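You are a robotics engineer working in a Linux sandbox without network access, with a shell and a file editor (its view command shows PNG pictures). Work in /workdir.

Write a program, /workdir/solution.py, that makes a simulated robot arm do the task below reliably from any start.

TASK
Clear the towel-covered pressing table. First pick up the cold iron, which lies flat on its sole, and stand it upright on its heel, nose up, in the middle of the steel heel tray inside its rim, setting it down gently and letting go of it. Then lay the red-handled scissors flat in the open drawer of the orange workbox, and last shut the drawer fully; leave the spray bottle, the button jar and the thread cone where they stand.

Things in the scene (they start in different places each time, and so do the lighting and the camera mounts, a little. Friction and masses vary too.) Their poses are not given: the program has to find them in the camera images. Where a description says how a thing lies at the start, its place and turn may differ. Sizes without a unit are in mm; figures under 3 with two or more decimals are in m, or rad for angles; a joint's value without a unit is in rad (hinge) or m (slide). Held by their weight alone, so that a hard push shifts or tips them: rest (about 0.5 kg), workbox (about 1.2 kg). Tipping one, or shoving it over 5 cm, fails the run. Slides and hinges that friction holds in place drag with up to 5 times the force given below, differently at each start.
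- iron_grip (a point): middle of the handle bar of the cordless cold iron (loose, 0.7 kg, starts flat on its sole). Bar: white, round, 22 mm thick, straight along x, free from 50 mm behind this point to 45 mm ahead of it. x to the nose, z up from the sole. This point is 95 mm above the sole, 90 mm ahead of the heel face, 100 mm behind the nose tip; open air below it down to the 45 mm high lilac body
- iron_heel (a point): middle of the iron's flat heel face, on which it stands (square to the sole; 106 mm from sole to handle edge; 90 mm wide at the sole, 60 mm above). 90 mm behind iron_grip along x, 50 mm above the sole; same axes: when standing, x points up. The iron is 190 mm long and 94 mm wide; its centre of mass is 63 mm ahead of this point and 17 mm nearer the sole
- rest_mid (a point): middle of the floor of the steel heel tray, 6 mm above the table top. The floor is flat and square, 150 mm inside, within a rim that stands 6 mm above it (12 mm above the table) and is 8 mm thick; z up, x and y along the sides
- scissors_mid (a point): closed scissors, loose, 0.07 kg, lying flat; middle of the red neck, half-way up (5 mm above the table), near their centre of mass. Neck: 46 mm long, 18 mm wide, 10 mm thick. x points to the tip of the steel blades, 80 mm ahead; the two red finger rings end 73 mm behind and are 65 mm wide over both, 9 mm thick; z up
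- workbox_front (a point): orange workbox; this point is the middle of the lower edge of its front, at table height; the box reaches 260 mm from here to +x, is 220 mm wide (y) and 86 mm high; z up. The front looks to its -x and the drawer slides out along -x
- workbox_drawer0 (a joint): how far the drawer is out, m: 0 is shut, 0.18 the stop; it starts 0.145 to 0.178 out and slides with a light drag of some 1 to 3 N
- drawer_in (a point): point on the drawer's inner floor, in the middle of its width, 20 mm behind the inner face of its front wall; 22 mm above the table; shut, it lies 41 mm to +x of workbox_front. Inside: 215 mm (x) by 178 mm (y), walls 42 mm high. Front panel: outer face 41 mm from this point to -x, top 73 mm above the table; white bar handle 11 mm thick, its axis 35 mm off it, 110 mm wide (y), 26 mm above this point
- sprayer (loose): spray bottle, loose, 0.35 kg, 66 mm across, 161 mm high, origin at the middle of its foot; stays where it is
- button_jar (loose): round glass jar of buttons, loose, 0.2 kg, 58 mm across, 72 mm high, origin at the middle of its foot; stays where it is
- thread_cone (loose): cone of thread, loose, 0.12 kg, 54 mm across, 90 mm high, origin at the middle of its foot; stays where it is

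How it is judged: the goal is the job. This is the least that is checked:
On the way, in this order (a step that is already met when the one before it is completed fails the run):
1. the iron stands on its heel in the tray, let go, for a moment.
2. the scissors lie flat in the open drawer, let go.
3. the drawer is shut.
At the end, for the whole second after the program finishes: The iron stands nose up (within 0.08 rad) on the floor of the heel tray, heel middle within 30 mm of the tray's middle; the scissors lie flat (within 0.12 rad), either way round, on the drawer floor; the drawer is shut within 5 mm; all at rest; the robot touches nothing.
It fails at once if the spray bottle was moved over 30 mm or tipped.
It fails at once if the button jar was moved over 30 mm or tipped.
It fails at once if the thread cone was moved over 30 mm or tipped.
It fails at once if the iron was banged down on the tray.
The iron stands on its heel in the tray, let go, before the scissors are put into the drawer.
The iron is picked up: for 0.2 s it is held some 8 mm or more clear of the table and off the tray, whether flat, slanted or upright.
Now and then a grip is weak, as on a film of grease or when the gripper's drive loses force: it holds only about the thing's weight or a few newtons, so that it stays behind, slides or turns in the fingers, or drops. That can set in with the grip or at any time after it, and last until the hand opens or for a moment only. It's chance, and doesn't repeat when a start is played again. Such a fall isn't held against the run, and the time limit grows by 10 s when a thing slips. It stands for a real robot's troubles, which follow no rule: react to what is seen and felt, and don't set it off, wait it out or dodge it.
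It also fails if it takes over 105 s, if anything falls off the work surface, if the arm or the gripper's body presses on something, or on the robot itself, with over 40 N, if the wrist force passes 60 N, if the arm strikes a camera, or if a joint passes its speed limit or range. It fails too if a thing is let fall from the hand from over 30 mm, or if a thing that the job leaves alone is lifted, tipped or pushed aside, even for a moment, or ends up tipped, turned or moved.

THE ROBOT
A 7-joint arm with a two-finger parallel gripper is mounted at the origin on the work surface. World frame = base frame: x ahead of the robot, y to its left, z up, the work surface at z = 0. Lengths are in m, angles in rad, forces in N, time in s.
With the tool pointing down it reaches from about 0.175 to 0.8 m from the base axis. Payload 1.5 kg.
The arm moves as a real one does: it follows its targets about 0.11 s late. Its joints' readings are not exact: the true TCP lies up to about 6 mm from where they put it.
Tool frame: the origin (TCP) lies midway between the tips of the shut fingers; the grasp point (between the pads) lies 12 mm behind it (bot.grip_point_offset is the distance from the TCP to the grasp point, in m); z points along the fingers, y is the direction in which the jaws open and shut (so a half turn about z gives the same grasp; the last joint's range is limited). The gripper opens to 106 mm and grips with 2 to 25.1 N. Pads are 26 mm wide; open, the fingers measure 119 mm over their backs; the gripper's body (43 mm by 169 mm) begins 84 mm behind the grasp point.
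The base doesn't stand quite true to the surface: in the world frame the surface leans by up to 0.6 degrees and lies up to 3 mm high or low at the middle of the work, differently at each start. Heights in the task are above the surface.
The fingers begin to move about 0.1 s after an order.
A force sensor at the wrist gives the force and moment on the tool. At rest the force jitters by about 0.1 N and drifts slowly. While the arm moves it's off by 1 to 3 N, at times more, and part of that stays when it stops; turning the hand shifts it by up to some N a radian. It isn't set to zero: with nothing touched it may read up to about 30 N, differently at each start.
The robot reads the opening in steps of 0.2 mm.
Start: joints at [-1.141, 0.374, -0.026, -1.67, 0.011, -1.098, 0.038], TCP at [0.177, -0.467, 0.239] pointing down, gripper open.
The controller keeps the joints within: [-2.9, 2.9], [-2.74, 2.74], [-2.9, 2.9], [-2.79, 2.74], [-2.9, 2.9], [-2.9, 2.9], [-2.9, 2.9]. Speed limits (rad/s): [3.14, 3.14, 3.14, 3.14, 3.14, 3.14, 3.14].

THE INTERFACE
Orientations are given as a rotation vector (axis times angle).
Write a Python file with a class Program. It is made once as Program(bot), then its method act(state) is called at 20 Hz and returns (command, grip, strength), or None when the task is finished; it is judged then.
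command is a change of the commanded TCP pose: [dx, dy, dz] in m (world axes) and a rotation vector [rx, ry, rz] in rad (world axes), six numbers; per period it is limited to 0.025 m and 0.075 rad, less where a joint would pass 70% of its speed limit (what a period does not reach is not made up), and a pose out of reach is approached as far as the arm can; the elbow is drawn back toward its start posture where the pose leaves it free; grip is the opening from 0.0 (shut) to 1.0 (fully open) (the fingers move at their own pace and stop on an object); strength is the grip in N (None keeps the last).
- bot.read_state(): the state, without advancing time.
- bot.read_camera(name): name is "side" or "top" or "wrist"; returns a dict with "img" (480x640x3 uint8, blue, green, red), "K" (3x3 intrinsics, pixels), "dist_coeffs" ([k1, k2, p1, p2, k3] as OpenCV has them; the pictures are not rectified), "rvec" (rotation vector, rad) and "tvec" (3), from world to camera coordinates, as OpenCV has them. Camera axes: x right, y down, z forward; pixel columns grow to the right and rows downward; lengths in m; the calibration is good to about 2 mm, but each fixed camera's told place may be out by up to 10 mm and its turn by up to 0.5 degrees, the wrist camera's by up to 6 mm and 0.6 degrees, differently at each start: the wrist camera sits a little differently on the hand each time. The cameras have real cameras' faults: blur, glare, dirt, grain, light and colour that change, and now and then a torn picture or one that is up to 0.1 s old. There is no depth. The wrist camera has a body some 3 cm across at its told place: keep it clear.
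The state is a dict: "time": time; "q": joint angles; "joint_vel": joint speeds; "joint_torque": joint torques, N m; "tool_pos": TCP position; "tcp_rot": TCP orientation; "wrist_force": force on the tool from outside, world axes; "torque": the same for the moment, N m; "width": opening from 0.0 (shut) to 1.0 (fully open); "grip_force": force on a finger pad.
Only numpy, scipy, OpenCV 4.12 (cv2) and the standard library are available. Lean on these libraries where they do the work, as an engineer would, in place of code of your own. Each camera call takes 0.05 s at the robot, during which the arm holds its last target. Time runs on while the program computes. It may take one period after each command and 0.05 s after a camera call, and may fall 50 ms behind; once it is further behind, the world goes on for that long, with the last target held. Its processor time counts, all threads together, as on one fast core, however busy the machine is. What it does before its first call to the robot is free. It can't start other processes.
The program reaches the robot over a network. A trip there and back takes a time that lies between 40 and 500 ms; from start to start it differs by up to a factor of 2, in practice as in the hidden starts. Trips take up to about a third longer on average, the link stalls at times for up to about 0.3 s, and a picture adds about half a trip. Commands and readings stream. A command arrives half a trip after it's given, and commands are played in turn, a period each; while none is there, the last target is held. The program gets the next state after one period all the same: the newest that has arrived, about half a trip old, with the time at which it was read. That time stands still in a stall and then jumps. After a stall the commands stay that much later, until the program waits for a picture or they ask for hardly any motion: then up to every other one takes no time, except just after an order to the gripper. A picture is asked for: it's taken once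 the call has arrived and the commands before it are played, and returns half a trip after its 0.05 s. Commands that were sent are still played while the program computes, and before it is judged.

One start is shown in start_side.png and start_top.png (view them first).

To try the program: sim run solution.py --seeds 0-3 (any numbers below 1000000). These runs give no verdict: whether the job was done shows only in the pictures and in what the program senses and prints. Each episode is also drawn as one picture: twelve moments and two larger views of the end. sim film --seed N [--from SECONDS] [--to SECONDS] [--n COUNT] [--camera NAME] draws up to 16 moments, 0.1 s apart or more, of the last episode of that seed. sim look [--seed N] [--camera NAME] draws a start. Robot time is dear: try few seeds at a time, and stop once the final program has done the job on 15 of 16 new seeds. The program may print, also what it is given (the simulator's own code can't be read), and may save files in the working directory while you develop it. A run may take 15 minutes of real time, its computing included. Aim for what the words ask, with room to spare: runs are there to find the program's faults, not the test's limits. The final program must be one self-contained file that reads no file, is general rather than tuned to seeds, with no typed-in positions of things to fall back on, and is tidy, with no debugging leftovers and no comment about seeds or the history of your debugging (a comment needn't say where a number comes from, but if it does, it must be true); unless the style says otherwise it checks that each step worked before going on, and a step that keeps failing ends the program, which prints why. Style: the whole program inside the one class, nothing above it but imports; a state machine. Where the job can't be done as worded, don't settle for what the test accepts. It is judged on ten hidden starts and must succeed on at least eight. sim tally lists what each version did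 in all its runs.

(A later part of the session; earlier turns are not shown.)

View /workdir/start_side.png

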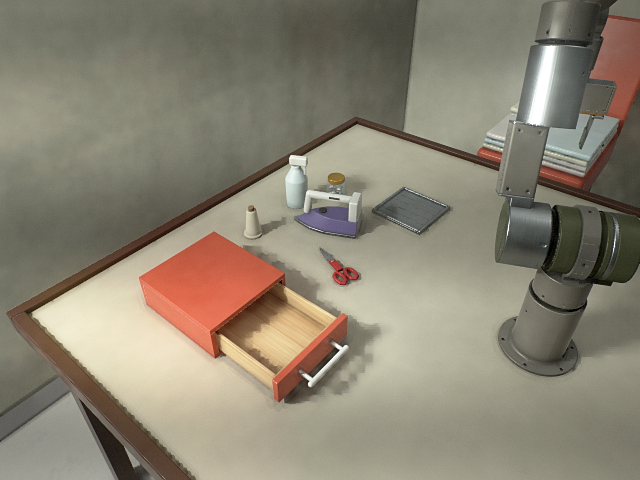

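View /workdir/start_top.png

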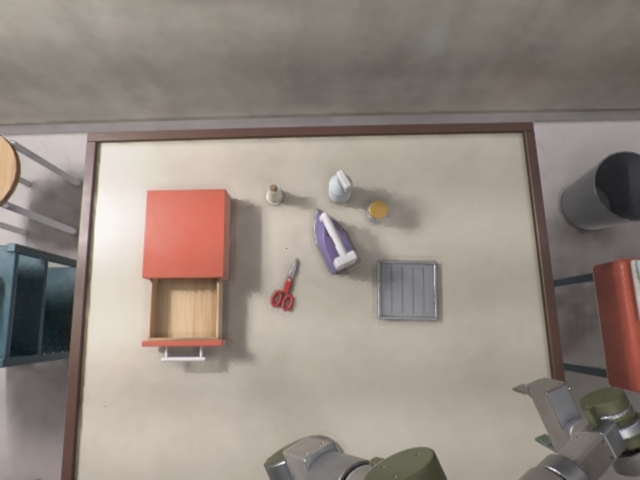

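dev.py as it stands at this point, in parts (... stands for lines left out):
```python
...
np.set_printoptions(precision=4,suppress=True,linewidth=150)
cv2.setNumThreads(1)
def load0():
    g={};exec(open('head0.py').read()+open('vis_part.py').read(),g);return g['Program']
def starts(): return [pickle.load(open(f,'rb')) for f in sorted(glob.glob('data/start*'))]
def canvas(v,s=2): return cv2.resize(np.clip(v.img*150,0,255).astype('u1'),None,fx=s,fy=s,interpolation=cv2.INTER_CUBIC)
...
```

```bash
cd /workdir; python3 - <<'E'
s=open('vis_part.py').read()
s=s.replace("parts += [(part, view.tool, None) for part in view.hidden]","parts += [(part, T, None) for part, T in view.hidden]")
s=s.replace('''        paint = np.array([part.paint for part, _, _ in parts] + [0.0])[first]''','''        paint = np.array([np.nan if k is None else part.paint for part, _, k in parts] + [0.0])[first]''')
s=s.replace('''    def hand_parts(self, half_gap, paint):''','''    def hand_parts(self):''').replace('''        parts = [self.block((-22, 22), (-90, 90), (-120, -92), np.nan)]
''','''        half_gap = 500 * self.gap()
        parts = [self.block((-22, 22), (-90, 90), (-120, -92), np.nan)]
''').replace("(0, 3))), paint)","(0, 3))), 1)").replace("(3, 10.8))), paint)","(3, 10.8))), 1)")
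s=s.replace('''            view.T = self.mount_fix @ view.T
''','''            view.T = self.mount_fix @ view.T
            view.hidden = [(part, view.tool) for part in self.hand_parts()]
''')
s=s.replace('''    def make_view(self, name, shot):
        """Undistorted, white-balanced picture with its pinhole camera."""
''','''    def take_view(self, name):
        """Undistorted, white-balanced picture with its pinhole camera."""
        shot = self.bot.read_camera(name)
''')
a=s.index('    def distance(self');s=s[:a]
s=s.replace("np.arange(-0.62, 0.62, 0.005)","np.arange(-0.56, 0.56, 0.005)")
s=s.replace('''                extent = np.add(body.half, body.radius + 0.008)
                corners = list(product(*(np.outer(extent, (-1, 1))), (0, body.height + 0.008)))
                T = body.T.copy()
                T[2, 3] = 0
                hull = cv2.convexHull(self.project(view, T, np.array(corners)).astype(np.int32))
''','''                around = np.array([(np.cos(a), np.sin(a)) for a in np.arange(0.5, 12) * np.pi / 6])
                plan = np.sign(around) * body.half + around * (body.radius + 0.008)
                corners = np.array([(x, y, z) for x, y in plan for z in (0, body.height)])
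                hull = cv2.convexHull(self.project(view, body.T, corners).astype(np.int32))
''')
s=s.replace("        rows = np.vstack(rows)\n","        rows = np.vstack(rows)\n").replace('''        probes = np.vstack''','''        probes = np.vstack''')
head='''from collections import Counter, deque
from itertools import product
from types import SimpleNamespace

import cv2
import numpy as np
from scipy.optimize import least_squares
from scipy.spatial import ConvexHull
from scipy.spatial.transform import Rotation


class Program:
    """Stands the iron in its tray, lays the scissors in the drawer and shuts the drawer.

    A state machine: each state is a generator that yields one command per period and
    returns the name of the next state. Things are found by matching their outlines to
    colour borders, roughly in the fixed cameras and then closely in the wrist camera.
    Poses are 4x4 matrices in metres; shapes are written in millimetres.
    """

    PERIOD = 0.05
    FULL_GAP = 0.106
    FULL_GRIP = 25.0
    TRAVEL_HEIGHT = 0.23     # fingertips pass over the standing iron and the spray bottle
    BUMP_FORCE = 22.0        # any move stops at this change of force
    MAX_TRIES = 5            # entries into one state
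    FAINT_EDGE = 0.015       # colour change per pixel that only just counts as a border
    GOOD_FIT = 0.5           # share of an outline that has to lie on borders
    CARRY_CLEARANCE = 0.028  # under the iron: above the tray's rim and the scissors
    BAR_OFFSET = -0.010      # grip on the bar, toward the iron's centre of mass
    BAR_DEPTH = 0.021        # bar's axis behind the fingertips
    UPRIGHT = -np.pi / 2     # pitch of the standing iron
    DRAWER_FLOOR = 0.022
    FINGERS_DOWN = np.diag([1.0, -1.0, -1.0, 1.0])

    def __init__(self, bot):
        self.bot = bot
        self.state = bot.read_state()
        self.forces = deque(maxlen=5)
        self.target = self.tool()
        self.opening, self.strength = 1.0, self.FULL_GRIP
        self.lens_maps = {}
        self.told_mount = None
        self.mount_fix = np.eye(4)
        self.make_shapes()
        self.iron = self.tray = self.scissors = self.case = self.drawer = None
        self.bystanders = []
        self.held = None        # pose of the carried thing in the tool frame
        self.heading = None     # where the iron's nose points before it is raised
        self.route = []         # the iron's poses from where it lay to the tray
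        self.tries = Counter()
        self.trouble = "no trouble noted"
        self.phase, self.activity = "calibrate", None

    def act(self, state):
        self.state = state
        self.forces.append(np.asarray(state["wrist_force"], float))
        while self.phase != "done":
            if self.activity is None:
                self.tries[self.phase] += 1
                if self.tries[self.phase] > self.MAX_TRIES:
                    print(f"Giving up: '{self.phase}' keeps failing ({self.trouble}).")
                    return None
                self.activity = getattr(self, self.phase)()
            try:
                return next(self.activity), self.opening, self.strength
            except StopIteration as end:
                self.phase, self.activity = end.value, None
        print(f"Done after {state['time']:.1f} s.")
        return None

    def setback(self, trouble, next_state):
        self.trouble = trouble
        print(f"{self.state['time']:.1f} s, {self.phase}: {trouble}")
        return next_state

    # -------------------------------------------------------------------- states

    def calibrate(self):
        """Find the wrist camera's true mount from the fingers in its picture."""
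        yield from self.wait(0.4)
        self.target = self.tool()
        view = self.take_view("wrist")
        view.hidden = []
        fingers = SimpleNamespace(colour="dark", groups=[self.hand_parts()])
        params, share = self.fit(
            view, fingers, lambda p: [np.linalg.inv(view.T) @ self.nudge(p[:3], p[3:]) @ self.told_mount],
            np.zeros(6), [0.003] * 3 + [0.004] * 3, 18)
        if share < 0.7:
            yield from self.move(self.lifted(self.target, 0.02))
            return self.setback("the fingers are not clear in the wrist picture", "calibrate")
        self.mount_fix = self.nudge(params[:3], params[3:])
        return "survey"

    def survey(self):
        """Find everything in the fixed cameras."""
        views = [self.take_view("top"), self.take_view("side")]
        middle = self.blob_places(views, "red", 0.12, 0.086, [], 1)[0] * (1, 1, 0)
        cases = [self.pose(middle, yaw) @ self.pose((-0.13, 0, 0)) for yaw in np.arange(-4, 5) * 0.2]
        box_match, (self.case, self.drawer) = self.search(
            views, "box", [[T, T @ self.pose((-0.16, 0, 0))] for T in cases])
        taken = self.box_bodies()
        iron_match, self.iron = self.search_iron(views, taken, [0])
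        taken += self.iron_bodies()[:1]
        scissors_match, self.scissors = self.search_scissors(views, taken, 0)
        taken.append(self.body(self.scissors, (0.05, 0), 0.03, 0.01))
        places = self.blob_places(views, "blue", 0.08, 0.006, taken, 4)
        tray_match, (self.tray,) = self.search(
            views, "tray", [[self.pose(p, k * np.pi / 12)] for p in places for k in range(6)])
        taken.append(self.tray_body())
        self.bystanders = []
        # The jar's lid, the spray bottle's belly and the cone's tip.
        for colour, size, level, radius, height in (("gold", 0.028, 0.068, 0.029, 0.072),
                                                    ("blue", 0.033, 0.060, 0.033, 0.161),
                                                    ("gold", 0.008, 0.086, 0.027, 0.090)):
            place = self.blob_places(views, colour, size, level, taken, 1)[0]
            taken.append(self.body(self.pose(place), (0, 0), radius, min(height, 0.12)))
            self.bystanders.append(self.body(self.pose(place), (0, 0), radius + 0.012, height + 0.008))
        if min(box_match, iron_match, scissors_match, tray_match) < 0.35:
            yield from self.wait(0.3)
            return self.setback("not everything is found in the fixed cameras", "survey")
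        return "measure_tray"

    def measure_tray(self):
        yield from self.look_at(self.tray, -0.6)
        seen = self.measure("tray", [self.tray])
        if seen is None:
            yield from self.clear_view()
            return self.setback("the tray is not seen from the wrist", "survey")
        self.tray = seen[0]
        return "grip_iron"

    def find_iron(self):
        """Find the iron again after it was lost."""
        yield from self.clear_view()
        views = [self.take_view("top"), self.take_view("side")]
        match, iron = self.search_iron(views, self.box_bodies(), [0, self.UPRIGHT])
        if match < 0.35:
            return self.setback("the iron is not found on its sole or its heel", "find_iron")
        self.iron = iron
        return "measure_tray"

    def grip_iron(self):
        self.set_gap(self.FULL_GAP)
        yaw, pitch = self.iron_angles(self.iron)
        standing = pitch < self.UPRIGHT / 2
        yield from self.look_at(self.iron, yaw, 0.3 if standing else self.TRAVEL_HEIGHT)
        seen = self.measure("iron", [self.iron], lean=0.03)
        if seen is None:
            return self.setback("the iron is not seen from the wrist", "find_iron")
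        self.iron = seen[0]
        if self.iron_is_placed():
            return "measure_box"
        self.held, self.heading, self.route = self.plan_iron()
        grasp = self.iron @ np.linalg.inv(self.held)
        self.set_gap(0.062)
        yield from self.move(grasp @ self.pose((0, 0, -0.07)), settle=False)
        reached = yield from self.move(grasp, 0.12, limit=10)
        if reached:
            yield from self.close()
        if not reached or not 0.017 < self.gap() < 0.027:
            yield from self.let_go(0.062)
            return self.setback("the iron's handle is not between the fingers", "grip_iron")
        return "lift_iron"

    def lift_iron(self):
        yield from self.carry(self.route[:1], 0.08, 0.3)
        return self.judge_iron_hold() or "carry_iron"

    def carry_iron(self):
        if not (yield from self.carry(self.route[1:], 0.2, 0.9)) and self.gap() > 0.015:
            return self.setback("the iron bumped into something", "put_iron_back")
        return self.judge_iron_hold() or "raise_iron"

    def raise_iron(self):
        """Turn the iron nose up, low over the tray, in two stages."""
        for pitch in (self.UPRIGHT / 2, self.UPRIGHT):
            start = self.iron_angles(self.target @ self.held)[1]
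            if start > pitch:
                yield from self.carry([self.iron_over_tray(self.heading, p, 0.02)
                                       for p in np.linspace(start, pitch, 8)[1:]], 0.15, 0.7)
                verdict = self.judge_iron_hold()
                if verdict:
                    return verdict
        return "stand_iron"

    def stand_iron(self):
        yield from self.carry([self.iron_over_tray(self.heading, self.UPRIGHT, 0.012)], 0.05, 0.3)
        if not (yield from self.touch((0, 0, -1), 0.035, 0.012, 5.0)):
            return self.judge_iron_hold() or self.setback("the tray is not felt", "put_iron_back")
        for strength in np.geomspace(self.FULL_GRIP, 2, 12):  # the heel settles flat
            self.strength = strength
            yield from self.wait(self.PERIOD)
        self.iron = self.tool() @ self.held
        yield from self.let_go(0.062)
        seen = self.measure("iron", [self.iron], lean=0.1)
        yield from self.move(self.lifted(self.target, 0.06), settle=False)
        if seen is not None:
            self.iron = seen[0]
            if self.iron_is_placed():
                return "measure_box"
        return self.setback("the iron is not seen standing in the middle of the tray", "find_iron")

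    def put_iron_back(self):
        """Lay the iron down where it was, to take a fresh grip."""
        here = self.target @ self.held
        passed = int(np.argmin([np.linalg.norm((T - here)[:2, 3]) for T in self.route]))
        yaw, pitch = self.iron_angles(here)
        home_pitch = self.iron_angles(self.route[0])[1]
        back = [self.iron_at(here[:3, 3], yaw, p, self.CARRY_CLEARANCE + 0.012)
                for p in np.linspace(pitch, home_pitch, 8)]
        yield from self.carry(back + [self.lifted(T, 0.012) for T in self.route[passed::-1]], 0.2, 0.8)
        if self.gap() > 0.015:
            yield from self.touch((0, 0, -1), 0.07, 0.025, 4.0)
            self.strength = 6.0
            yield from self.wait(0.3)
            yield from self.touch((0, 0, -1), 0.03, 0.02, 6.0)
        dropped = self.gap() < 0.015
        self.iron = self.tool() @ self.held
        yield from self.let_go(0.062)
        return "find_iron" if dropped else "grip_iron"

    def measure_box(self):
        self.set_gap(self.FULL_GAP)
        yield from self.look_at_drawer()
        if not self.measure_drawer():
            return self.setback("the workbox is not seen from the wrist", "measure_box")
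        return "grip_scissors"

    def find_scissors(self):
        """Find the scissors again after they were lost: on the table, in the drawer or on the box."""
        yield from self.clear_view()
        views = [self.take_view("top"), self.take_view("side")]
        return "grip_scissors"

    def grip_scissors(self):
        yaw = self.wrap(self.yaw_of(self.scissors), np.pi)
        self.set_gap(0.07)
        yield from self.look_at(self.scissors, yaw)
        seen = self.measure("scissors", [self.scissors])
        if seen is None:
            return self.setback("the scissors are not seen from the wrist", "find_scissors")
        self.scissors = seen[0]
        self.held = self.plan_scissors()
        self.set_gap(0.04)
        grasp = self.scissors @ np.linalg.inv(self.held)
        yield from self.move(self.lifted(grasp, self.TRAVEL_HEIGHT - grasp[2, 3] - 0.02), settle=False)
        yield from self.move(self.lifted(grasp, 0.035), limit=10)
        self.scissors = (self.measure("scissors", [self.scissors]) or seen)[0]
        grasp = self.scissors @ np.linalg.inv(self.held)
        yield from self.move(self.lifted(grasp, 0.009), 0.1, limit=10)
        if (yield from self.touch((0, 0, -1), 0.025, 0.012, 3.0)):
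            yield from self.move(self.lifted(self.target, 0.001))
            yield from self.close()
        if not 0.014 < self.gap() < 0.023:
            yield from self.let_go(0.04)
            return self.setback("the scissors' neck is not between the fingers", "grip_scissors")
        return "carry_scissors"

    def carry_scissors(self):
        yield from self.move(self.lifted(self.target, 0.02), 0.1)
        verdict = self.judge_scissors_hold()
        if verdict:
            return verdict
        yield from self.carry(self.scissors_route(), 0.25, 1.0)
        return self.judge_scissors_hold() or "lay_scissors"

    def lay_scissors(self):
        place = self.scissors_place()
        yield from self.carry([self.lifted(place, 0.012)], 0.1, 0.5, limit=6)
        yield from self.touch((0, 0, -1), 0.03, 0.012, 3.0)
        self.scissors = self.tool() @ self.held
        yield from self.let_go(0.036)
        return "check_scissors"

    def check_scissors(self):
        self.set_gap(self.FULL_GAP)
        yield from self.look_at_drawer()
        self.measure_drawer()
        seen = self.measure("scissors", [self.scissors], lean=0.05)
        if seen is None:
            return self.setback("the scissors are not seen in the drawer", "find_scissors")
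        self.scissors = seen[0]
        if not self.scissors_are_placed():
            return self.setback("the scissors do not lie flat in the drawer", "grip_scissors")
        return "shut_drawer"

    def shut_drawer(self):
        """Push on the handle with both fingers, then look at the gap."""
        def pushing(out):
            return self.case @ self.pose((-out - 0.053, 0, 0.034)) @ self.FINGERS_DOWN

        self.set_gap(0.03)
        start = pushing(self.drawer_out() + 0.018)
        yield from self.move(self.lifted(start, 0.08), settle=False)
        if (yield from self.move(start, 0.15, limit=10)):
            yield from self.move(pushing(0.012), 0.09)
            yield from self.touch(self.case[:3, 0], 0.02, 0.012, 4.0)
            yield from self.move(self.target @ self.pose((-0.02, 0, 0)), 0.1, settle=False)
        yield from self.move(self.lifted(self.target, 0.07), settle=False)
        self.drawer = self.case.copy()
        self.set_gap(self.FULL_GAP)
        yield from self.look_at_drawer()
        self.measure_drawer()
        print('out', self.drawer_out())
        return "done"

    # ------------------------------------------------------------- checks of a step

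    def measure(self, name, poses, lean=1e-4, hidden=()):
        """Close poses of a thing from wrist pictures, once two of them agree; else None."""
        fits = []
        for _ in range(4):
            view = self.take_view("wrist")
            view.hidden += hidden
            seen, share = self.refit(view, name, poses, 30, 0.02, 0.1, 0.003, lean)
            if share > self.GOOD_FIT:
                if any(np.abs(np.subtract(seen, other))[:, :3, 3].max() < 0.003 for other in fits):
                    return seen
                fits.append(seen)
        return None

    def measure_drawer(self):
        seen = self.measure("box", [self.case, self.drawer])
        if seen is not None:
            self.case, self.drawer = seen
        return seen is not None

    def measure_held(self, name, pivot, turns):
        """Pose in the hand of a thing that may have turned about the jaws' axis; else None."""
        shape = self.shapes[name]
        centre = self.pose(pivot)
        for _ in range(3):
            view = self.take_view("wrist")

            def poses_of(p):
                return [view.tool @ centre @ self.nudge(p[:3], p[3:]) @ np.linalg.inv(centre) @ self.held]

            starts = [np.array([0, 0, 0, 0, turn, 0]) for turn in turns]
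            starts[1:] = sorted(starts[1:], key=lambda p: -self.best_shift(view, shape, poses_of(p), 24)[0])
            fits = [self.fit(view, shape, poses_of, p, (0.008, 0.001, 0.005, 0.02, 0.1, 0.02), 24)
                    for p in starts[:3]]
            params, share = max(fits, key=lambda result: result[1] - 0.1 * abs(result[0][4]))
            if share > self.GOOD_FIT:
                return np.linalg.inv(view.tool) @ poses_of(params)[0]
        return None

    def judge_iron_hold(self):
        """None if the iron sits well in the hand, else the state that puts things right."""
        if self.gap() < 0.015:
            self.set_gap(0.062)
            return self.setback("the iron slipped out of the fingers", "find_iron")
        seen = self.measure_held("iron", (0, 0, -self.BAR_DEPTH), np.r_[0, np.arange(-8, 3) * 0.15])
        if seen is None:
            return self.setback("the iron is not seen in the hand", "put_iron_back")
        turned = self.angle_between(seen, self.held)
        slid = np.linalg.norm((seen - self.held)[:3, 3])
        self.held = seen
        if turned > 0.15 or slid > 0.012:
            return self.setback(f"the iron turned {turned:.2f} rad and slid {1000 * slid:.0f} mm "
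                                "in the fingers", "put_iron_back")
        return None

    def judge_scissors_hold(self):
        """None if the scissors sit well in the hand, else the state that puts things right."""
        if self.gap() < 0.012:
            self.set_gap(0.04)
            return self.setback("the scissors slipped out of the fingers", "find_scissors")
        seen = self.measure_held("scissors", (0, 0, -0.005), np.r_[0, np.arange(-4, 5) * 0.2])
        if seen is not None:
            self.held = seen
        return None

    def iron_is_placed(self):
        heel = self.apply(np.linalg.inv(self.tray) @ self.iron, np.array([-0.09, 0, -0.045]))
        return self.iron[2, 0] > np.cos(0.07) and np.hypot(*heel[:2]) < 0.02

    def scissors_are_placed(self):
        T = np.linalg.inv(self.drawer) @ self.scissors
        ends = self.apply(T, self.SCISSORS_PLAN)
        return (abs(T[2, 2]) > np.cos(0.12) and abs(T[2, 3] - self.DRAWER_FLOOR - 0.005) < 0.012
                and np.all(np.abs(ends[:, 1]) < 0.095) and np.all(np.abs(ends[:, 0] - 0.128) < 0.113))

    def drawer_out(self):
        return (np.linalg.inv(self.drawer) @ self.case)[0, 3]

    # ------------------------------------------------------------------ planning

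    SCISSORS_PLAN = np.array([(80, 0, 0), (-48, 33, 0), (-66, 28, 0), (-73, 16, 0),
                              (-48, -33, 0), (-66, -28, 0), (-73, -16, 0)]) / 1000
    IRON_HULL = np.array([(x, side * y, z) for side in (1, -1) for x, y, z in (
        (-90, 45, -95), (-60, 46, -95), (-30, 46, -95), (0, 47, -95), (25, 42, -95), (48, 35, -95),
        (75, 19, -95), (100, 3, -95), (-90, 15, -95), (-90, 30, -50), (-90, 30, 11), (66, 8, 8))]) / 1000

    def body(self, T, half, radius, height):
        """Obstacle: an upright block on the table, its plan a rectangle grown by a radius."""
        return SimpleNamespace(T=self.pose(T[:3, 3] * (1, 1, 0), self.yaw_of(T)),
                               half=np.array(half), radius=radius, height=height)

    def box_bodies(self):
        return [self.body(self.case @ self.pose((0.13, 0, 0)), (0.13, 0.11), 0, 0.086),
                self.body(self.drawer @ self.pose((0.1, 0, 0)), (0.1, 0.11), 0, 0.073),
                self.body(self.drawer @ self.pose((-0.02, 0, 0)), (0.02, 0.055), 0, 0.054)]

    def tray_body(self):
        return self.body(self.tray, (0.083, 0.083), 0, 0.012)

    def iron_bodies(self):
        yaw, pitch = self.iron_angles(self.iron)
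        T = self.pose(self.iron[:3, 3], yaw)
        if pitch > self.UPRIGHT / 2:
            return [self.body(T, (0.05, 0), 0.045, 0.05), self.body(T, (0.08, 0), 0.015, 0.106)]
        return [self.body(T @ self.pose((0.07, 0, 0)), (0.025, 0.045), 0.005, 0.15),
                self.body(T @ self.pose((0.04, 0, 0)), (0.05, 0.015), 0.005, 0.2)]

    def distance(self, body, points):
        """Signed distance of points from an obstacle."""
        beyond = np.abs(self.apply(np.linalg.inv(body.T), points)[:, :2]) - body.half
        aside = np.hypot(*np.maximum(beyond, 0).T) + np.minimum(beyond.max(axis=1), 0) - body.radius
        above = points[:, 2] - body.height
        return np.hypot(np.maximum(aside, 0), np.maximum(above, 0)) + np.minimum(np.maximum(aside, above), 0)

    def crowding(self, bodies, poses, points, wanted):
        """By how much points, carried through poses, come nearer to obstacles than wanted."""
        swept = np.vstack([self.apply(T, points) for T in poses])
        return sum(max(0, wanted - self.distance(body, swept).min()) for body in bodies)

    def hand_hull(self, gap):
        """Points on the fingers, carriages, body, camera and wrist, in the tool frame."""
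        half = 500 * gap
        points = [*product((-13, 13), (-half - 8, half + 8), (-15, -35, -55, -75)),
                  *product((-17, 17), (-half - 30, half + 30), (-84,)),
                  *product((-22, 22), np.linspace(-85, 85, 7), (-95, -135, -170)),
                  *product((-40, 0, 40), (-40, 0, 40), (-220,)),
                  *product((-60, 0, 60), (-80, 0, 80), (-270, -340))]
        camera = 1000 * np.linalg.inv(self.told_mount)[:3, 3]
        return np.vstack([points, camera + list(product((-17, 17), repeat=3))]) / 1000

    def overreach(self, poses):
        """By how much the wrist leaves the shell around the shoulder where the arm moves well."""
        reach = [np.linalg.norm(self.apply(T, np.array([0, 0, -0.314])) - (0, 0, 0.287)) for T in poses]
        return max(0, max(reach) - 0.8, 0.33 - min(reach))

    @staticmethod
    def iron_angles(T):
        """Heading and pitch of the iron; both stay defined when it stands."""
        yaw = np.arctan2(-T[0, 1], T[1, 1])
        return yaw, np.arctan2(-T[2, 0], T[2, 2])

    def iron_at(self, place, yaw, pitch, clearance):
        """The iron with its grip point over a place and its lowest corner clear of the table."""
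        T = self.pose((place[0], place[1], 0), yaw, pitch)
        T[2, 3] = clearance - self.apply(T, self.IRON_HULL)[:, 2].min()
        return T

    def iron_over_tray(self, heading, pitch, clearance):
        place = self.tray[:2, 3] - 0.044 * np.array([np.cos(heading), np.sin(heading)])
        return self.iron_at(place, heading, pitch, self.tray[2, 3] + clearance)

    def plan_iron(self):
        """Choose the hand's lean on the handle, the heading at the tray and a low route there."""
        bodies = self.bystanders + self.box_bodies()
        hand = self.hand_hull(0.062)
        options = []
        for lean, heading in product((0.45, 0.35, 0.25, 0.15), np.arange(-1.75, -0.8, 0.05)):
            grasp = (self.pose((self.BAR_OFFSET, 0, 0), pitch=lean) @ self.FINGERS_DOWN
                     @ self.pose((0, 0, self.BAR_DEPTH)))
            tools = [self.iron_over_tray(heading, pitch, 0.005) @ grasp for pitch in (0, -0.8, self.UPRIGHT)]
            tools += [tools[-1] @ self.pose((0, 0, -0.07)), self.iron @ grasp]
            skew = abs(self.wrap(heading - self.yaw_of(self.tray), np.pi / 2))
            cost = self.crowding(bodies, tools, hand, 0.02) + self.overreach(tools) + 0.02 * (skew - lean)
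            options.append((cost, grasp, heading))
        _, grasp, heading = min(options, key=lambda option: option[0])

        yaw, pitch = self.iron_angles(self.iron)
        pitch = self.UPRIGHT if pitch < self.UPRIGHT / 2 else 0
        start, end = self.iron[:2, 3], self.iron_over_tray(heading, pitch, 0)[:2, 3]
        turn = self.wrap(heading - yaw)
        floor = self.apply(self.iron, self.IRON_HULL)[:, 2].min()
        u = np.linspace(0, 1, 16)
        backward = -self.iron[:2, 3] / np.linalg.norm(self.iron[:2, 3])
        options = []
        for detour, early, delay, rise in product((0, 0.05, 0.1, 0.16), (0, 0.08, 0.16), (0, 0.35), (0, 0.07)):
            knots = (start, start + early * backward + (end - start) / 3 * (early == 0),
                     (start + 2 * end) / 3 + detour * backward, end)
            places = np.array([(1 - u) ** 3, 3 * u * (1 - u) ** 2, 3 * u ** 2 * (1 - u), u ** 3]).T @ knots
            yaws = yaw + turn * np.clip((u - delay) / (1 - delay), 0, 1)
            route = [self.iron_at(p, a, pitch, max(floor, 0) + self.CARRY_CLEARANCE + rise)
                     for p, a in zip(places, yaws)]
            tools = [T @ grasp for T in route]
            cost = (self.crowding(bodies, route, self.IRON_HULL, 0.02) + self.overreach(tools)
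                    + self.crowding(bodies, tools, hand, 0.02) + 0.02 * (detour + early) + 0.002 * delay + 0.25 * rise)
            options.append((cost, route))
        return np.linalg.inv(grasp), heading, min(options, key=lambda option: option[0])[1]

    def plan_scissors(self):
        """Choose the grasp, as upright as the neighbours allow: the scissors' pose in the hand."""
        bodies = self.bystanders + self.box_bodies() + self.iron_bodies()
        hand = self.hand_hull(0.04)
        yaw = self.wrap(self.yaw_of(self.scissors), np.pi)
        options = []
        for pitch, roll in product((0, -0.15, 0.15, -0.3, 0.3), (0, -0.08, 0.08, -0.16, 0.16)):
            grasp = (self.pose(self.scissors[:3, 3], yaw, pitch, roll) @ self.FINGERS_DOWN
                     @ self.pose((0, 0, 0.005 - 0.012 * abs(pitch) - 0.022 * abs(roll))))
            path = [self.lifted(grasp, height) for height in (0, 0.03, 0.06)]
            cost = self.crowding(bodies, path, hand, 0.008) + 0.01 * abs(pitch) + 0.03 * abs(roll)
            options.append((cost + self.overreach(path), grasp))
        return np.linalg.inv(min(options, key=lambda option: option[0])[1]) @ self.scissors

    def scissors_place(self):
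        """The pose on the drawer's floor with the most room all round."""
        room = np.array([self.drawer_out() - 0.021, 0.178])
        now = self.yaw_of(np.linalg.inv(self.drawer) @ self.target @ self.held)
        hand_yaw = self.yaw_of(np.linalg.inv(self.drawer) @ self.target)
        options = []
        for yaw in np.arange(-1.55, 1.6, 0.05):
            T = self.pose(yaw=now - hand_yaw + yaw)
            plan = self.apply(T, self.SCISSORS_PLAN)[:, :2]
            T[:2, 3] = (0.021 + room[0] / 2, 0) - (plan.max(axis=0) + plan.min(axis=0)) / 2
            T[2, 3] = self.DRAWER_FLOOR + 0.005
            options.append((min(room - np.ptp(plan, axis=0)) - 0.003 * abs(yaw - hand_yaw), T))
        return self.drawer @ max(options, key=lambda option: option[0])[1]

    def scissors_route(self):
        """Up, over and to a hover above the drawer, as low as the things on the way allow."""
        start, place = self.target @ self.held, self.scissors_place()
        bodies = self.bystanders + self.box_bodies() + self.iron_bodies()
        points = np.vstack([self.apply(np.linalg.inv(self.held), self.hand_hull(0.018)),
                            self.SCISSORS_PLAN, self.SCISSORS_PLAN / 2])
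        for height in np.arange(0.105, self.TRAVEL_HEIGHT, 0.02):
            a, b = (self.lifted(T, height - T[2, 3]) for T in (start, place))
            route = [self.between(a, b, u) for u in np.linspace(0, 1, 12)]
            if self.crowding(bodies, route, points, 0.015) == 0:
                break
        return route + [self.lifted(place, 0.07)]

    # -------------------------------------------------------------------- motion

    def tool(self):
        return self.nudge(self.state["tool_pos"], self.state["tcp_rot"])

    def gap(self):
        return self.state["width"] * self.FULL_GAP

    def set_gap(self, gap):
        self.opening = gap / self.FULL_GAP

    def step_to(self, T):
        turn = Rotation.from_matrix(T[:3, :3] @ self.target[:3, :3].T).as_rotvec()
        command = np.r_[T[:3, 3] - self.target[:3, 3], turn]
        self.target = T
        return command

    def wait(self, seconds):
        for _ in range(round(seconds / self.PERIOD)):
            yield np.zeros(6)

    def come_to_rest(self):
        """Wait until fresh readings show that the arm has played its commands and stands still."""
        start, last, still = self.state["time"], self.state, 0
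        while still < 2 and self.state["time"] - start < 1.5:
            yield np.zeros(6)
            if self.state["time"] > last["time"]:
                arrived = (np.linalg.norm(self.state["tool_pos"] - self.target[:3, 3]) < 0.002
                           and self.angle_between(self.tool(), self.target) < 0.01)
                late = self.state["time"] - start > 0.7
                moved = np.abs(np.subtract(self.state["q"], last["q"])).max()
                still = still + 1 if (arrived or late) and moved < 0.003 else 0
                last = self.state

    def follow(self, poses, speed, turn_rate, limit=BUMP_FORCE, settle=True, holding=False):
        """Run the tool smoothly through poses. False if it met a force or lost its load."""
        poses = [self.target] + list(poses)
        times = np.cumsum([0] + [1e-6 + max(np.linalg.norm((b - a)[:3, 3]) / speed,
                                            self.angle_between(a, b) / turn_rate)
                                 for a, b in zip(poses, poses[1:])])
        ramp = np.hanning(12)[1:-1]
        pace = np.convolve(np.ones(int(np.ceil(times[-1] / self.PERIOD))), ramp)
        rest = np.median(self.forces, axis=0)
        for index in np.interp(np.cumsum(pace) / pace.sum() * times[-1], times, range(len(poses))):
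            if min(np.linalg.norm(force - rest) for force in list(self.forces)[-2:]) > limit:
                yield from self.back_off(self.tool())
                return False
            if holding and self.gap() < 0.012:
                yield from self.come_to_rest()
                return False
            i = min(int(index), len(poses) - 2)
            yield self.step_to(self.between(poses[i], poses[i + 1], index - i))
        if settle:
            yield from self.come_to_rest()
        return True

    def back_off(self, T):
        """Take back the commands that ran ahead of a contact."""
        start = self.target
        count = 1 + int(np.linalg.norm((T - start)[:3, 3]) / 0.01 + self.angle_between(T, start) / 0.04)
        for k in range(count):
            yield self.step_to(self.between(start, T, (k + 1) / count))
        yield from self.come_to_rest()

    def move(self, T, speed=0.35, turn_rate=1.1, limit=BUMP_FORCE, settle=True):
        """Go straight to a pose, making up what the controller's speed limits cut off."""
        reached = yield from self.follow([T], speed, turn_rate, limit, settle)
        if reached and settle and np.linalg.norm((self.tool() - T)[:3, 3]) > 0.004:
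            self.target = self.tool()
            reached = yield from self.follow([T], speed / 2, turn_rate / 2, limit)
        return reached

    def carry(self, poses, speed, turn_rate, limit=BUMP_FORCE):
        """Run the held thing through poses."""
        tools = [T @ np.linalg.inv(self.held) for T in poses]
        return (yield from self.follow(tools, speed, turn_rate, limit, holding=True))

    def touch(self, direction, reach, speed, force):
        """Creep in a direction until something pushes back, and stop there."""
        direction = np.asarray(direction, float)
        yield from self.wait(0.15)
        rest = np.median(self.forces, axis=0)
        offset = self.target[:3, 3] - self.state["tool_pos"]
        travelled, waited = 0.0, 0.0
        while waited < 0.5:
            if (rest - self.forces[-1]) @ direction > force and (rest - self.forces[-2]) @ direction > force / 2:
                stop = self.target.copy()
                stop[:3, 3] -= direction * ((stop[:3, 3] - offset - self.state["tool_pos"]) @ direction)
                yield from self.back_off(stop)
                return True
            lead = (self.target[:3, 3] - offset - self.state["tool_pos"]) @ direction
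            step = speed * self.PERIOD * (travelled < reach and lead < 0.002 + 0.35 * speed)
            travelled, waited = travelled + step, 0 if step else waited + self.PERIOD
            yield self.step_to(self.pose(step * direction) @ self.target)
        return False

    def close(self):
        """Shut the fingers, lightly until they meet the thing, then with full force."""
        self.opening, self.strength = 0.0, 10.0
        yield from self.fingers_stopped()
        self.strength = self.FULL_GRIP
        yield from self.wait(0.3)

    def fingers_stopped(self):
        start, last = self.state["time"], self.state
        while self.state["time"] - start < 2:
            yield from self.wait(0.1)
            if self.state["time"] > max(last["time"], start + 0.5) and abs(self.state["width"] - last["width"]) < 0.004:
                return
            last = self.state

    def let_go(self, gap):
        """Open and draw the fingers back along their length."""
        self.set_gap(gap)
        self.strength = 10.0
        yield from self.fingers_stopped()
        yield from self.move(self.target @ self.pose((0, 0, -0.07)), 0.15)

    def travel(self, T):
        """Rise to travel height, then go to a pose that lies at least as high."""
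        if self.target[2, 3] < self.TRAVEL_HEIGHT - 0.02:
            yield from self.move(self.lifted(self.target, self.TRAVEL_HEIGHT - self.target[2, 3]), settle=False)
        yield from self.move(T)

    def look_at(self, T, yaw, height=TRAVEL_HEIGHT):
        """Bring the wrist camera over a thing."""
        yield from self.travel(self.pose((T[0, 3], T[1, 3], height), yaw)
                               @ self.pose((-0.06, -0.02, 0)) @ self.FINGERS_DOWN)

    def look_at_drawer(self):
        middle = self.between(self.case, self.drawer, 0.45)
        yield from self.look_at(middle, self.yaw_of(self.case))

    def clear_view(self):
        """Take the arm out of the fixed cameras' way, to where it started."""
        yield from self.travel(self.pose((0.3, -0.2, 0.3), -0.6) @ self.FINGERS_DOWN)

'''
s=s.replace('''    # -------------------------------------------------------------------- shapes
''','''    @staticmethod
    def angle_between(A, B):
        return np.arccos(np.clip((np.sum(A[:3, :3] * B[:3, :3]) - 1) / 2, -1, 1))

    def lifted(self, T, height):
        return self.nudge((0, 0, height), (0, 0, 0)) @ T

    def between(self, A, B, share):
        turn = Rotation.from_matrix(B[:3, :3] @ A[:3, :3].T).as_rotvec()
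        T = self.nudge((0, 0, 0), share * turn) @ A
        T[:3, 3] = A[:3, 3] + share * (B - A)[:3, 3]
        return T

    # -------------------------------------------------------------------- shapes
''')
s=s.replace('''            view.tool = np.linalg.inv(view.T) @ self.TOLD_MOUNT
''','''            if self.told_mount is None:
                self.told_mount = view.T @ self.tool()
            view.tool = np.linalg.inv(view.T) @ self.told_mount
''')
a=s.index('    def refit(')
s=s[:a]+'''    def search_iron(self, views, taken, pitches):
        guesses = []
        for pitch in pitches:
            centre = np.array([-0.015, 0, -0.06])
            level = self.apply(self.iron_at((0, 0), 0, pitch, 0), centre)[2]
            place = self.blob_places(views, "lilac", 0.05, level, taken, 1)[0]
            guesses += [[self.pose(place, k * np.pi / 12, pitch) @ self.pose(-centre)] for k in range(24)]
        match, (iron,) = self.search(views, "iron", guesses)
        return match, iron

    def search_scissors(self, views, taken, floor):
        places = self.blob_places(views, "red", 0.035, floor + 0.005, taken, 3)
        match, (scissors,) = self.search(views, "scissors", [
            [self.pose(place, k * np.pi / 9) @ self.pose((0.032, 0, 0))] for place in places for k in range(18)])
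        return match, scissors

    def refit(self, view, name, poses, reach, place, turn, height=1e-4, lean=1e-4):
        """Refit a thing's pose (and how far the drawer is out), given each one's uncertainty."""
        origin = poses[0][:3, 3]

        def poses_of(p):
            move = self.nudge(origin + p[:3], p[3:6]) @ self.nudge(-origin, (0, 0, 0))
            moved = [move @ T for T in poses]
            if len(p) > 6:
                moved[1][:3, 3] += p[6] * moved[1][:3, 0]
            return moved

        spread = [place, place, height, lean, lean, turn] + [0.02] * (len(poses) - 1)
        params, share = self.fit(view, self.shapes[name], poses_of, np.zeros(len(spread)), spread, reach)
        return poses_of(params), share
'''
open('solution.py','w').write(head+s)
E
cat > dbg_tail.py <<'E'


import pickle, time, os
Base = Program
class Program(Base):
    def __init__(s, bot):
        s.log=[]; s.shots=[]; s.ev=[]; s.lastphase=None
        class B:
            def read_state(_): return bot.read_state()
            def read_camera(_, n):
                c=bot.read_camera(n); s.shots.append(dict(name=n,shot=c,st=s.state,phase=s.phase,fits=[],fix=s.mount_fix)); return c
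        super().__init__(B())
        s.tag=None
    def fit(s, view, shape, poses_of, start, spread, reach):
        p,sh=super().fit(view, shape, poses_of, start, spread, reach)
        if view.name=='wrist':
            T=poses_of(p); s.shots[-1]['fits'].append(dict(colour=shape.colour,poses=T,start=poses_of(np.array(start,float)),share=sh,px=s.outline(view,shape,T,3).pixels,n=len(shape.groups)))
        return p,sh
    def note(s,*a): s.ev.append(' '.join([f"{s.state['time']:.1f}"]+[str(x) for x in a]))
    def measure(s,name,*a,**k):
        n=len(s.shots); r=super().measure(name,*a,**k)
        s.note(' measure',name,[round(float(x['fits'][-1]['share']),2) for x in s.shots[n:]], None if r is None else ((r[0][:3,3]*1000).round(1),np.round(s.iron_angles(r[0]),3), round(np.linalg.norm((r[0]-r[-1])[:3,3])*1000,1)))
        return r
    def measure_held(s,name,*a):
        n=len(s.shots); r=super().measure_held(name,*a)
        s.note(' held',name,[round(float(max(f['share'] for f in x['fits'])),2) for x in s.shots[n:]], None if r is None else ((r[:3,3]*1000).round(1),Rotation.from_matrix(r[:3,:3]@s.FINGERS_DOWN[:3,:3]).as_rotvec().round(3)),'gap %.1f'%(s.gap()*1000))
        return r
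    def touch(s,*a):
        f=np.median(s.forces,axis=0); r=yield from super().touch(*a)
        s.note(' touch',r,(s.tool()[:3,3]*1000).round(1),'dF',(np.median(s.forces,axis=0)-f).round(1)); return r
    def plan_iron(s):
        r=super().plan_iron(); s.note(' plan heading %.2f trayyaw %.2f lean %.2f z %.3f minx %.2f'%(r[1],s.yaw_of(s.tray),s.angle_between(r[0],s.FINGERS_DOWN),r[2][3][2,3],min(T[0,3] for T in r[2])),[b.T[:2,3].round(2) for b in s.bystanders]); return r
    def plan_scissors(s):
        r=super().plan_scissors(); s.note(' sciplan',Rotation.from_matrix(r[:3,:3]@s.FINGERS_DOWN[:3,:3]).as_rotvec().round(2)); return r
    def setback(s,t,n):
        s.note('SETBACK',t,'->',n); return super().setback(t,n)
    def dump(s):
        pickle.dump(dict(log=s.log,shots=s.shots,ev=s.ev),open(f'runs/{s.tag}.tmp','wb')); os.replace(f'runs/{s.tag}.tmp',f'runs/{s.tag}.pkl')
    def act(s,st):
        if s.tag is None: s.tag=str(time.time_ns()); print('tag',s.tag)
        try: r=super().act(st)
        except Exception:
            s.dump(); raise
        s.log.append((dict(st),s.target[:3,3].copy(),s.phase,s.opening,s.strength))
        if s.phase!=s.lastphase:
            s.lastphase=s.phase; s.note(s.phase)
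        if len(s.ev)>getattr(s,'nev',0):
            open(f'runs/{s.tag}.txt','w').write('\n'.join(s.ev)+'\n'); s.nev=len(s.ev)
            for x in s.shots:
                if 'img' in x['shot']:
                    x['file']=f"runs/{s.tag}_{id(x)}.npy"; np.save(x['file'],x['shot']['img']); x['shot']={k:v for k,v in x['shot'].items() if k!='img'}
            s.dump()
        if r is None: s.dump()
        return r
E
sed -i "s/s.shots.append(dict(name=n,shot=c,/s.shots.append(dict(name=n,shot=dict(c),/" dbg_tail.py
cat > go.sh <<'E'
#!/bin/bash
# usage: go.sh seeds [-v]
cd /workdir; mkdir -p runs; cat solution.py dbg_tail.py > dbg.py
sim run dbg.py --seeds $1 > last.txt 2>&1
python3 - "$2" <<'P'
import re,os,sys
seed=None
for l in open('last.txt'):
    m=re.match(r'seed (\d+):',l)
    if m: seed=m[1]
    m=re.search(r'tag (\d+)',l)
    if m:
        for e in('pkl','txt'):
            if os.path.exists(f'runs/{m[1]}.{e}'): os.replace(f'runs/{m[1]}.{e}',f'runs/s{seed}.{e}')
        if sys.argv[1]: print(open(f'runs/s{seed}.txt').read().replace('array','').replace('np.float64',''),end='')
    elif 'printed:' not in l: print(l.replace('(forces smoothed over 0.04 s; joint_speed as a share of its limit)',''),end='')
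P
E
chmod +x go.sh
cat > show.py <<'E'
import sys,pickle,numpy as np,cv2
from mont import mont
def pics(seed,sel=None):
    d=pickle.load(open(f'runs/s{seed}.pkl','rb'));o=[];last=None
    for x in d['shots']:
        t=x['st']['time']
        if sel is None:
            if x['name']!='wrist' or t==last: continue
        elif not sel(x): continue
        last=t;c=x['shot'];im=cv2.undistort(np.load(x['file']) if 'file' in x else c['img'],np.array(c['K']),np.array(c['dist_coeffs']))
        if x['fits']:
            f=max(x['fits'],key=lambda f:f['share'])
            for u in f['px']: cv2.circle(im,tuple(int(a) for a in u.round()),0,(0,255,0),-1)
        cv2.putText(im,f"s{seed} {t:.1f} {x['phase']} {[round(float(f['share']),2) for f in x['fits']]}",(5,20),0,.6,(255,0,0),2);o.append(im)
    return o
if __name__=='__main__':
    a,b=(float(sys.argv[2]),float(sys.argv[3])) if len(sys.argv)>2 else(0,0)
    o=pics(sys.argv[1],(lambda x:a<=x['st']['time']<=b) if b else None);mont(o[:20],cols=4,size=(480,360))
E
./go.sh 0 -v; python3 show.py 0
```

View /workdir/m.png

```text
seed 0: stopped at 115.01 s: out of time (115.01 s, 3.62 s of it while the program computed)
  peaks : {'wrist_N': 29.93, 'joint_speed': 0.38}
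0.0 calibrate
0.3 measure_tray
4.8  measure tray [0.85, 0.83] (([ 555.2, -403.4,   -3.6]), ([0.086, 0.   ]), (0.0))
4.8 grip_iron
8.1  measure iron [0.89, 0.91] (([519.5,  -7.4,  96.1]), ([-0.164,  0.006]), (0.0))
8.1  plan heading -1.50 trayyaw 0.09 lean 0.45 z 0.123 minx 0.52 [([ 0.75, -0.17]), ([ 0.76, -0.05]), ([0.73, 0.11])]
11.7 lift_iron
12.6  held iron [0.6] (([  8.3,  -0.2, -30.1]), ([0.003, 0.455, 0.004])) gap 21.0
12.6 carry_iron
16.4  held iron [0.72] (([  7.9,   0.2, -30.3]), ([ 0.001,  0.47 , -0.002])) gap 21.0
16.4 raise_iron
18.7  held iron [0.76] (([  7.3,   0.3, -23.6]), ([0.005, 0.205, 0.001])) gap 21.0
18.7 SETBACK the iron turned 0.27 rad and slid 7 mm in the fingers -> put_iron_back
18.7 put_iron_back
26.6  touch True [505.6  -4.7  78.1] dF [-0.3 -0.2  0.4]
27.4  touch True [509.   -5.5  81.5] dF [0.5 0.5 6.8]
29.6 grip_iron
31.5  measure iron [0.9, 0.9] (([524.7,  -6.7,  96.7]), ([-0.165,  0.002]), (0.0))
31.5  plan heading -1.50 trayyaw 0.09 lean 0.45 z 0.124 minx 0.52 [([ 0.75, -0.17]), ([ 0.76, -0.05]), ([0.73, 0.11])]
35.5 lift_iron
36.5  held iron [0.63] (([  8.7,  -0.1, -29.1]), ([-0.001,  0.464,  0.004])) gap 21.2
36.5 carry_iron
40.5  held iron [0.74] (([  8.8,   0.3, -29.3]), ([-0.004,  0.461, -0.002])) gap 21.2
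40.5 raise_iron
42.7  held iron [0.74] (([  7.6,   0.4, -22.8]), ([-0.   ,  0.208,  0.001])) gap 21.2
42.7 SETBACK the iron turned 0.25 rad and slid 7 mm in the fingers -> put_iron_back
42.7 put_iron_back
50.4  touch True [511.9  -4.1  78.7] dF [-0.1  0.1  0.5]
51.9  touch True [512.1  -3.8  75.9] dF [ 0.2 -0.1  0.3]
53.9 grip_iron
55.6  measure iron [0.91, 0.91] (([529.2,  -5.7,  96.3]), ([-0.163,  0.002]), (0.0))
55.6  plan heading -1.50 trayyaw 0.09 lean 0.45 z 0.124 minx 0.53 [([ 0.75, -0.17]), ([ 0.76, -0.05]), ([0.73, 0.11])]
59.2 lift_iron
60.2  held iron [0.61] (([  8.4,  -0.1, -29. ]), ([0.004, 0.465, 0.005])) gap 21.2
60.2 carry_iron
64.2  held iron [0.72] (([  8.5,   0.2, -30.5]), ([-0.001,  0.464, -0.003])) gap 21.2
64.2 raise_iron
66.6  held iron [0.76] (([  8.2,   0.1, -24.2]), ([ 0.018,  0.199, -0.003])) gap 21.2
66.6 SETBACK the iron turned 0.26 rad and slid 6 mm in the fingers -> put_iron_back
66.6 put_iron_back
74.2  touch True [515.6  -3.8  78.8] dF [-0.3  0.4  0.7]
76.0  touch True [515.8  -3.9  76.4] dF [0.3 0.5 0.3]
78.1 grip_iron
80.0  measure iron [0.9, 0.91] (([534.9,  -5.2,  96.7]), ([-0.165,  0.002]), (0.0))
80.0  plan heading -1.50 trayyaw 0.09 lean 0.45 z 0.124 minx 0.53 [([ 0.75, -0.17]), ([ 0.76, -0.05]), ([0.73, 0.11])]
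83.9 lift_iron
84.8  held iron [0.62] (([  8.7,  -0.2, -29.2]), ([0.002, 0.463, 0.004])) gap 21.2
84.8 carry_iron
88.8  held iron [0.73] (([  8.3,   0.3, -29.8]), ([-0.005,  0.502, -0.002])) gap 21.2
88.8 raise_iron
91.3  held iron [0.78] (([  8. ,   0.3, -23.5]), ([-0.002,  0.254,  0.002])) gap 21.2
91.3 SETBACK the iron turned 0.25 rad and slid 6 mm in the fingers -> put_iron_back
91.3 put_iron_back
99.0  touch True [520.9  -2.9  77.8] dF [ 1.3 -1.2  6. ]
100.6  touch True [521.   -2.7  76.8] dF [-0.4  1.6 -1. ]
102.7 grip_iron
104.4  measure iron [0.93, 0.89] (([540.5,  -4.5,  96.4]), ([-0.164,  0.004]), (0.0))
104.4  plan heading -1.50 trayyaw 0.09 lean 0.45 z 0.124 minx 0.54 [([ 0.75, -0.17]), ([ 0.76, -0.05]), ([0.73, 0.11])]
108.1 lift_iron
109.1  held iron [0.62] (([  8.3,  -0.1, -28.9]), ([0.004, 0.469, 0.005])) gap 21.2
109.1 carry_iron
113.1  held iron [0.71] (([  8.5,   0.4, -29.1]), ([-0.   ,  0.472, -0.002])) gap 21.2
113.1 raise_iron
    18.7 s, raise_iron: the iron turned 0.27 rad and slid 7 mm in the fingers
    42.7 s, raise_iron: the iron turned 0.25 rad and slid 7 mm in the fingers
    66.6 s, raise_iron: the iron turned 0.26 rad and slid 6 mm in the fingers
    91.3 s, raise_iron: the iron turned 0.25 rad and slid 6 mm in the fingers
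seed 0 drawn, picture: /workdir/pics/film_27_0.png
1 run
```

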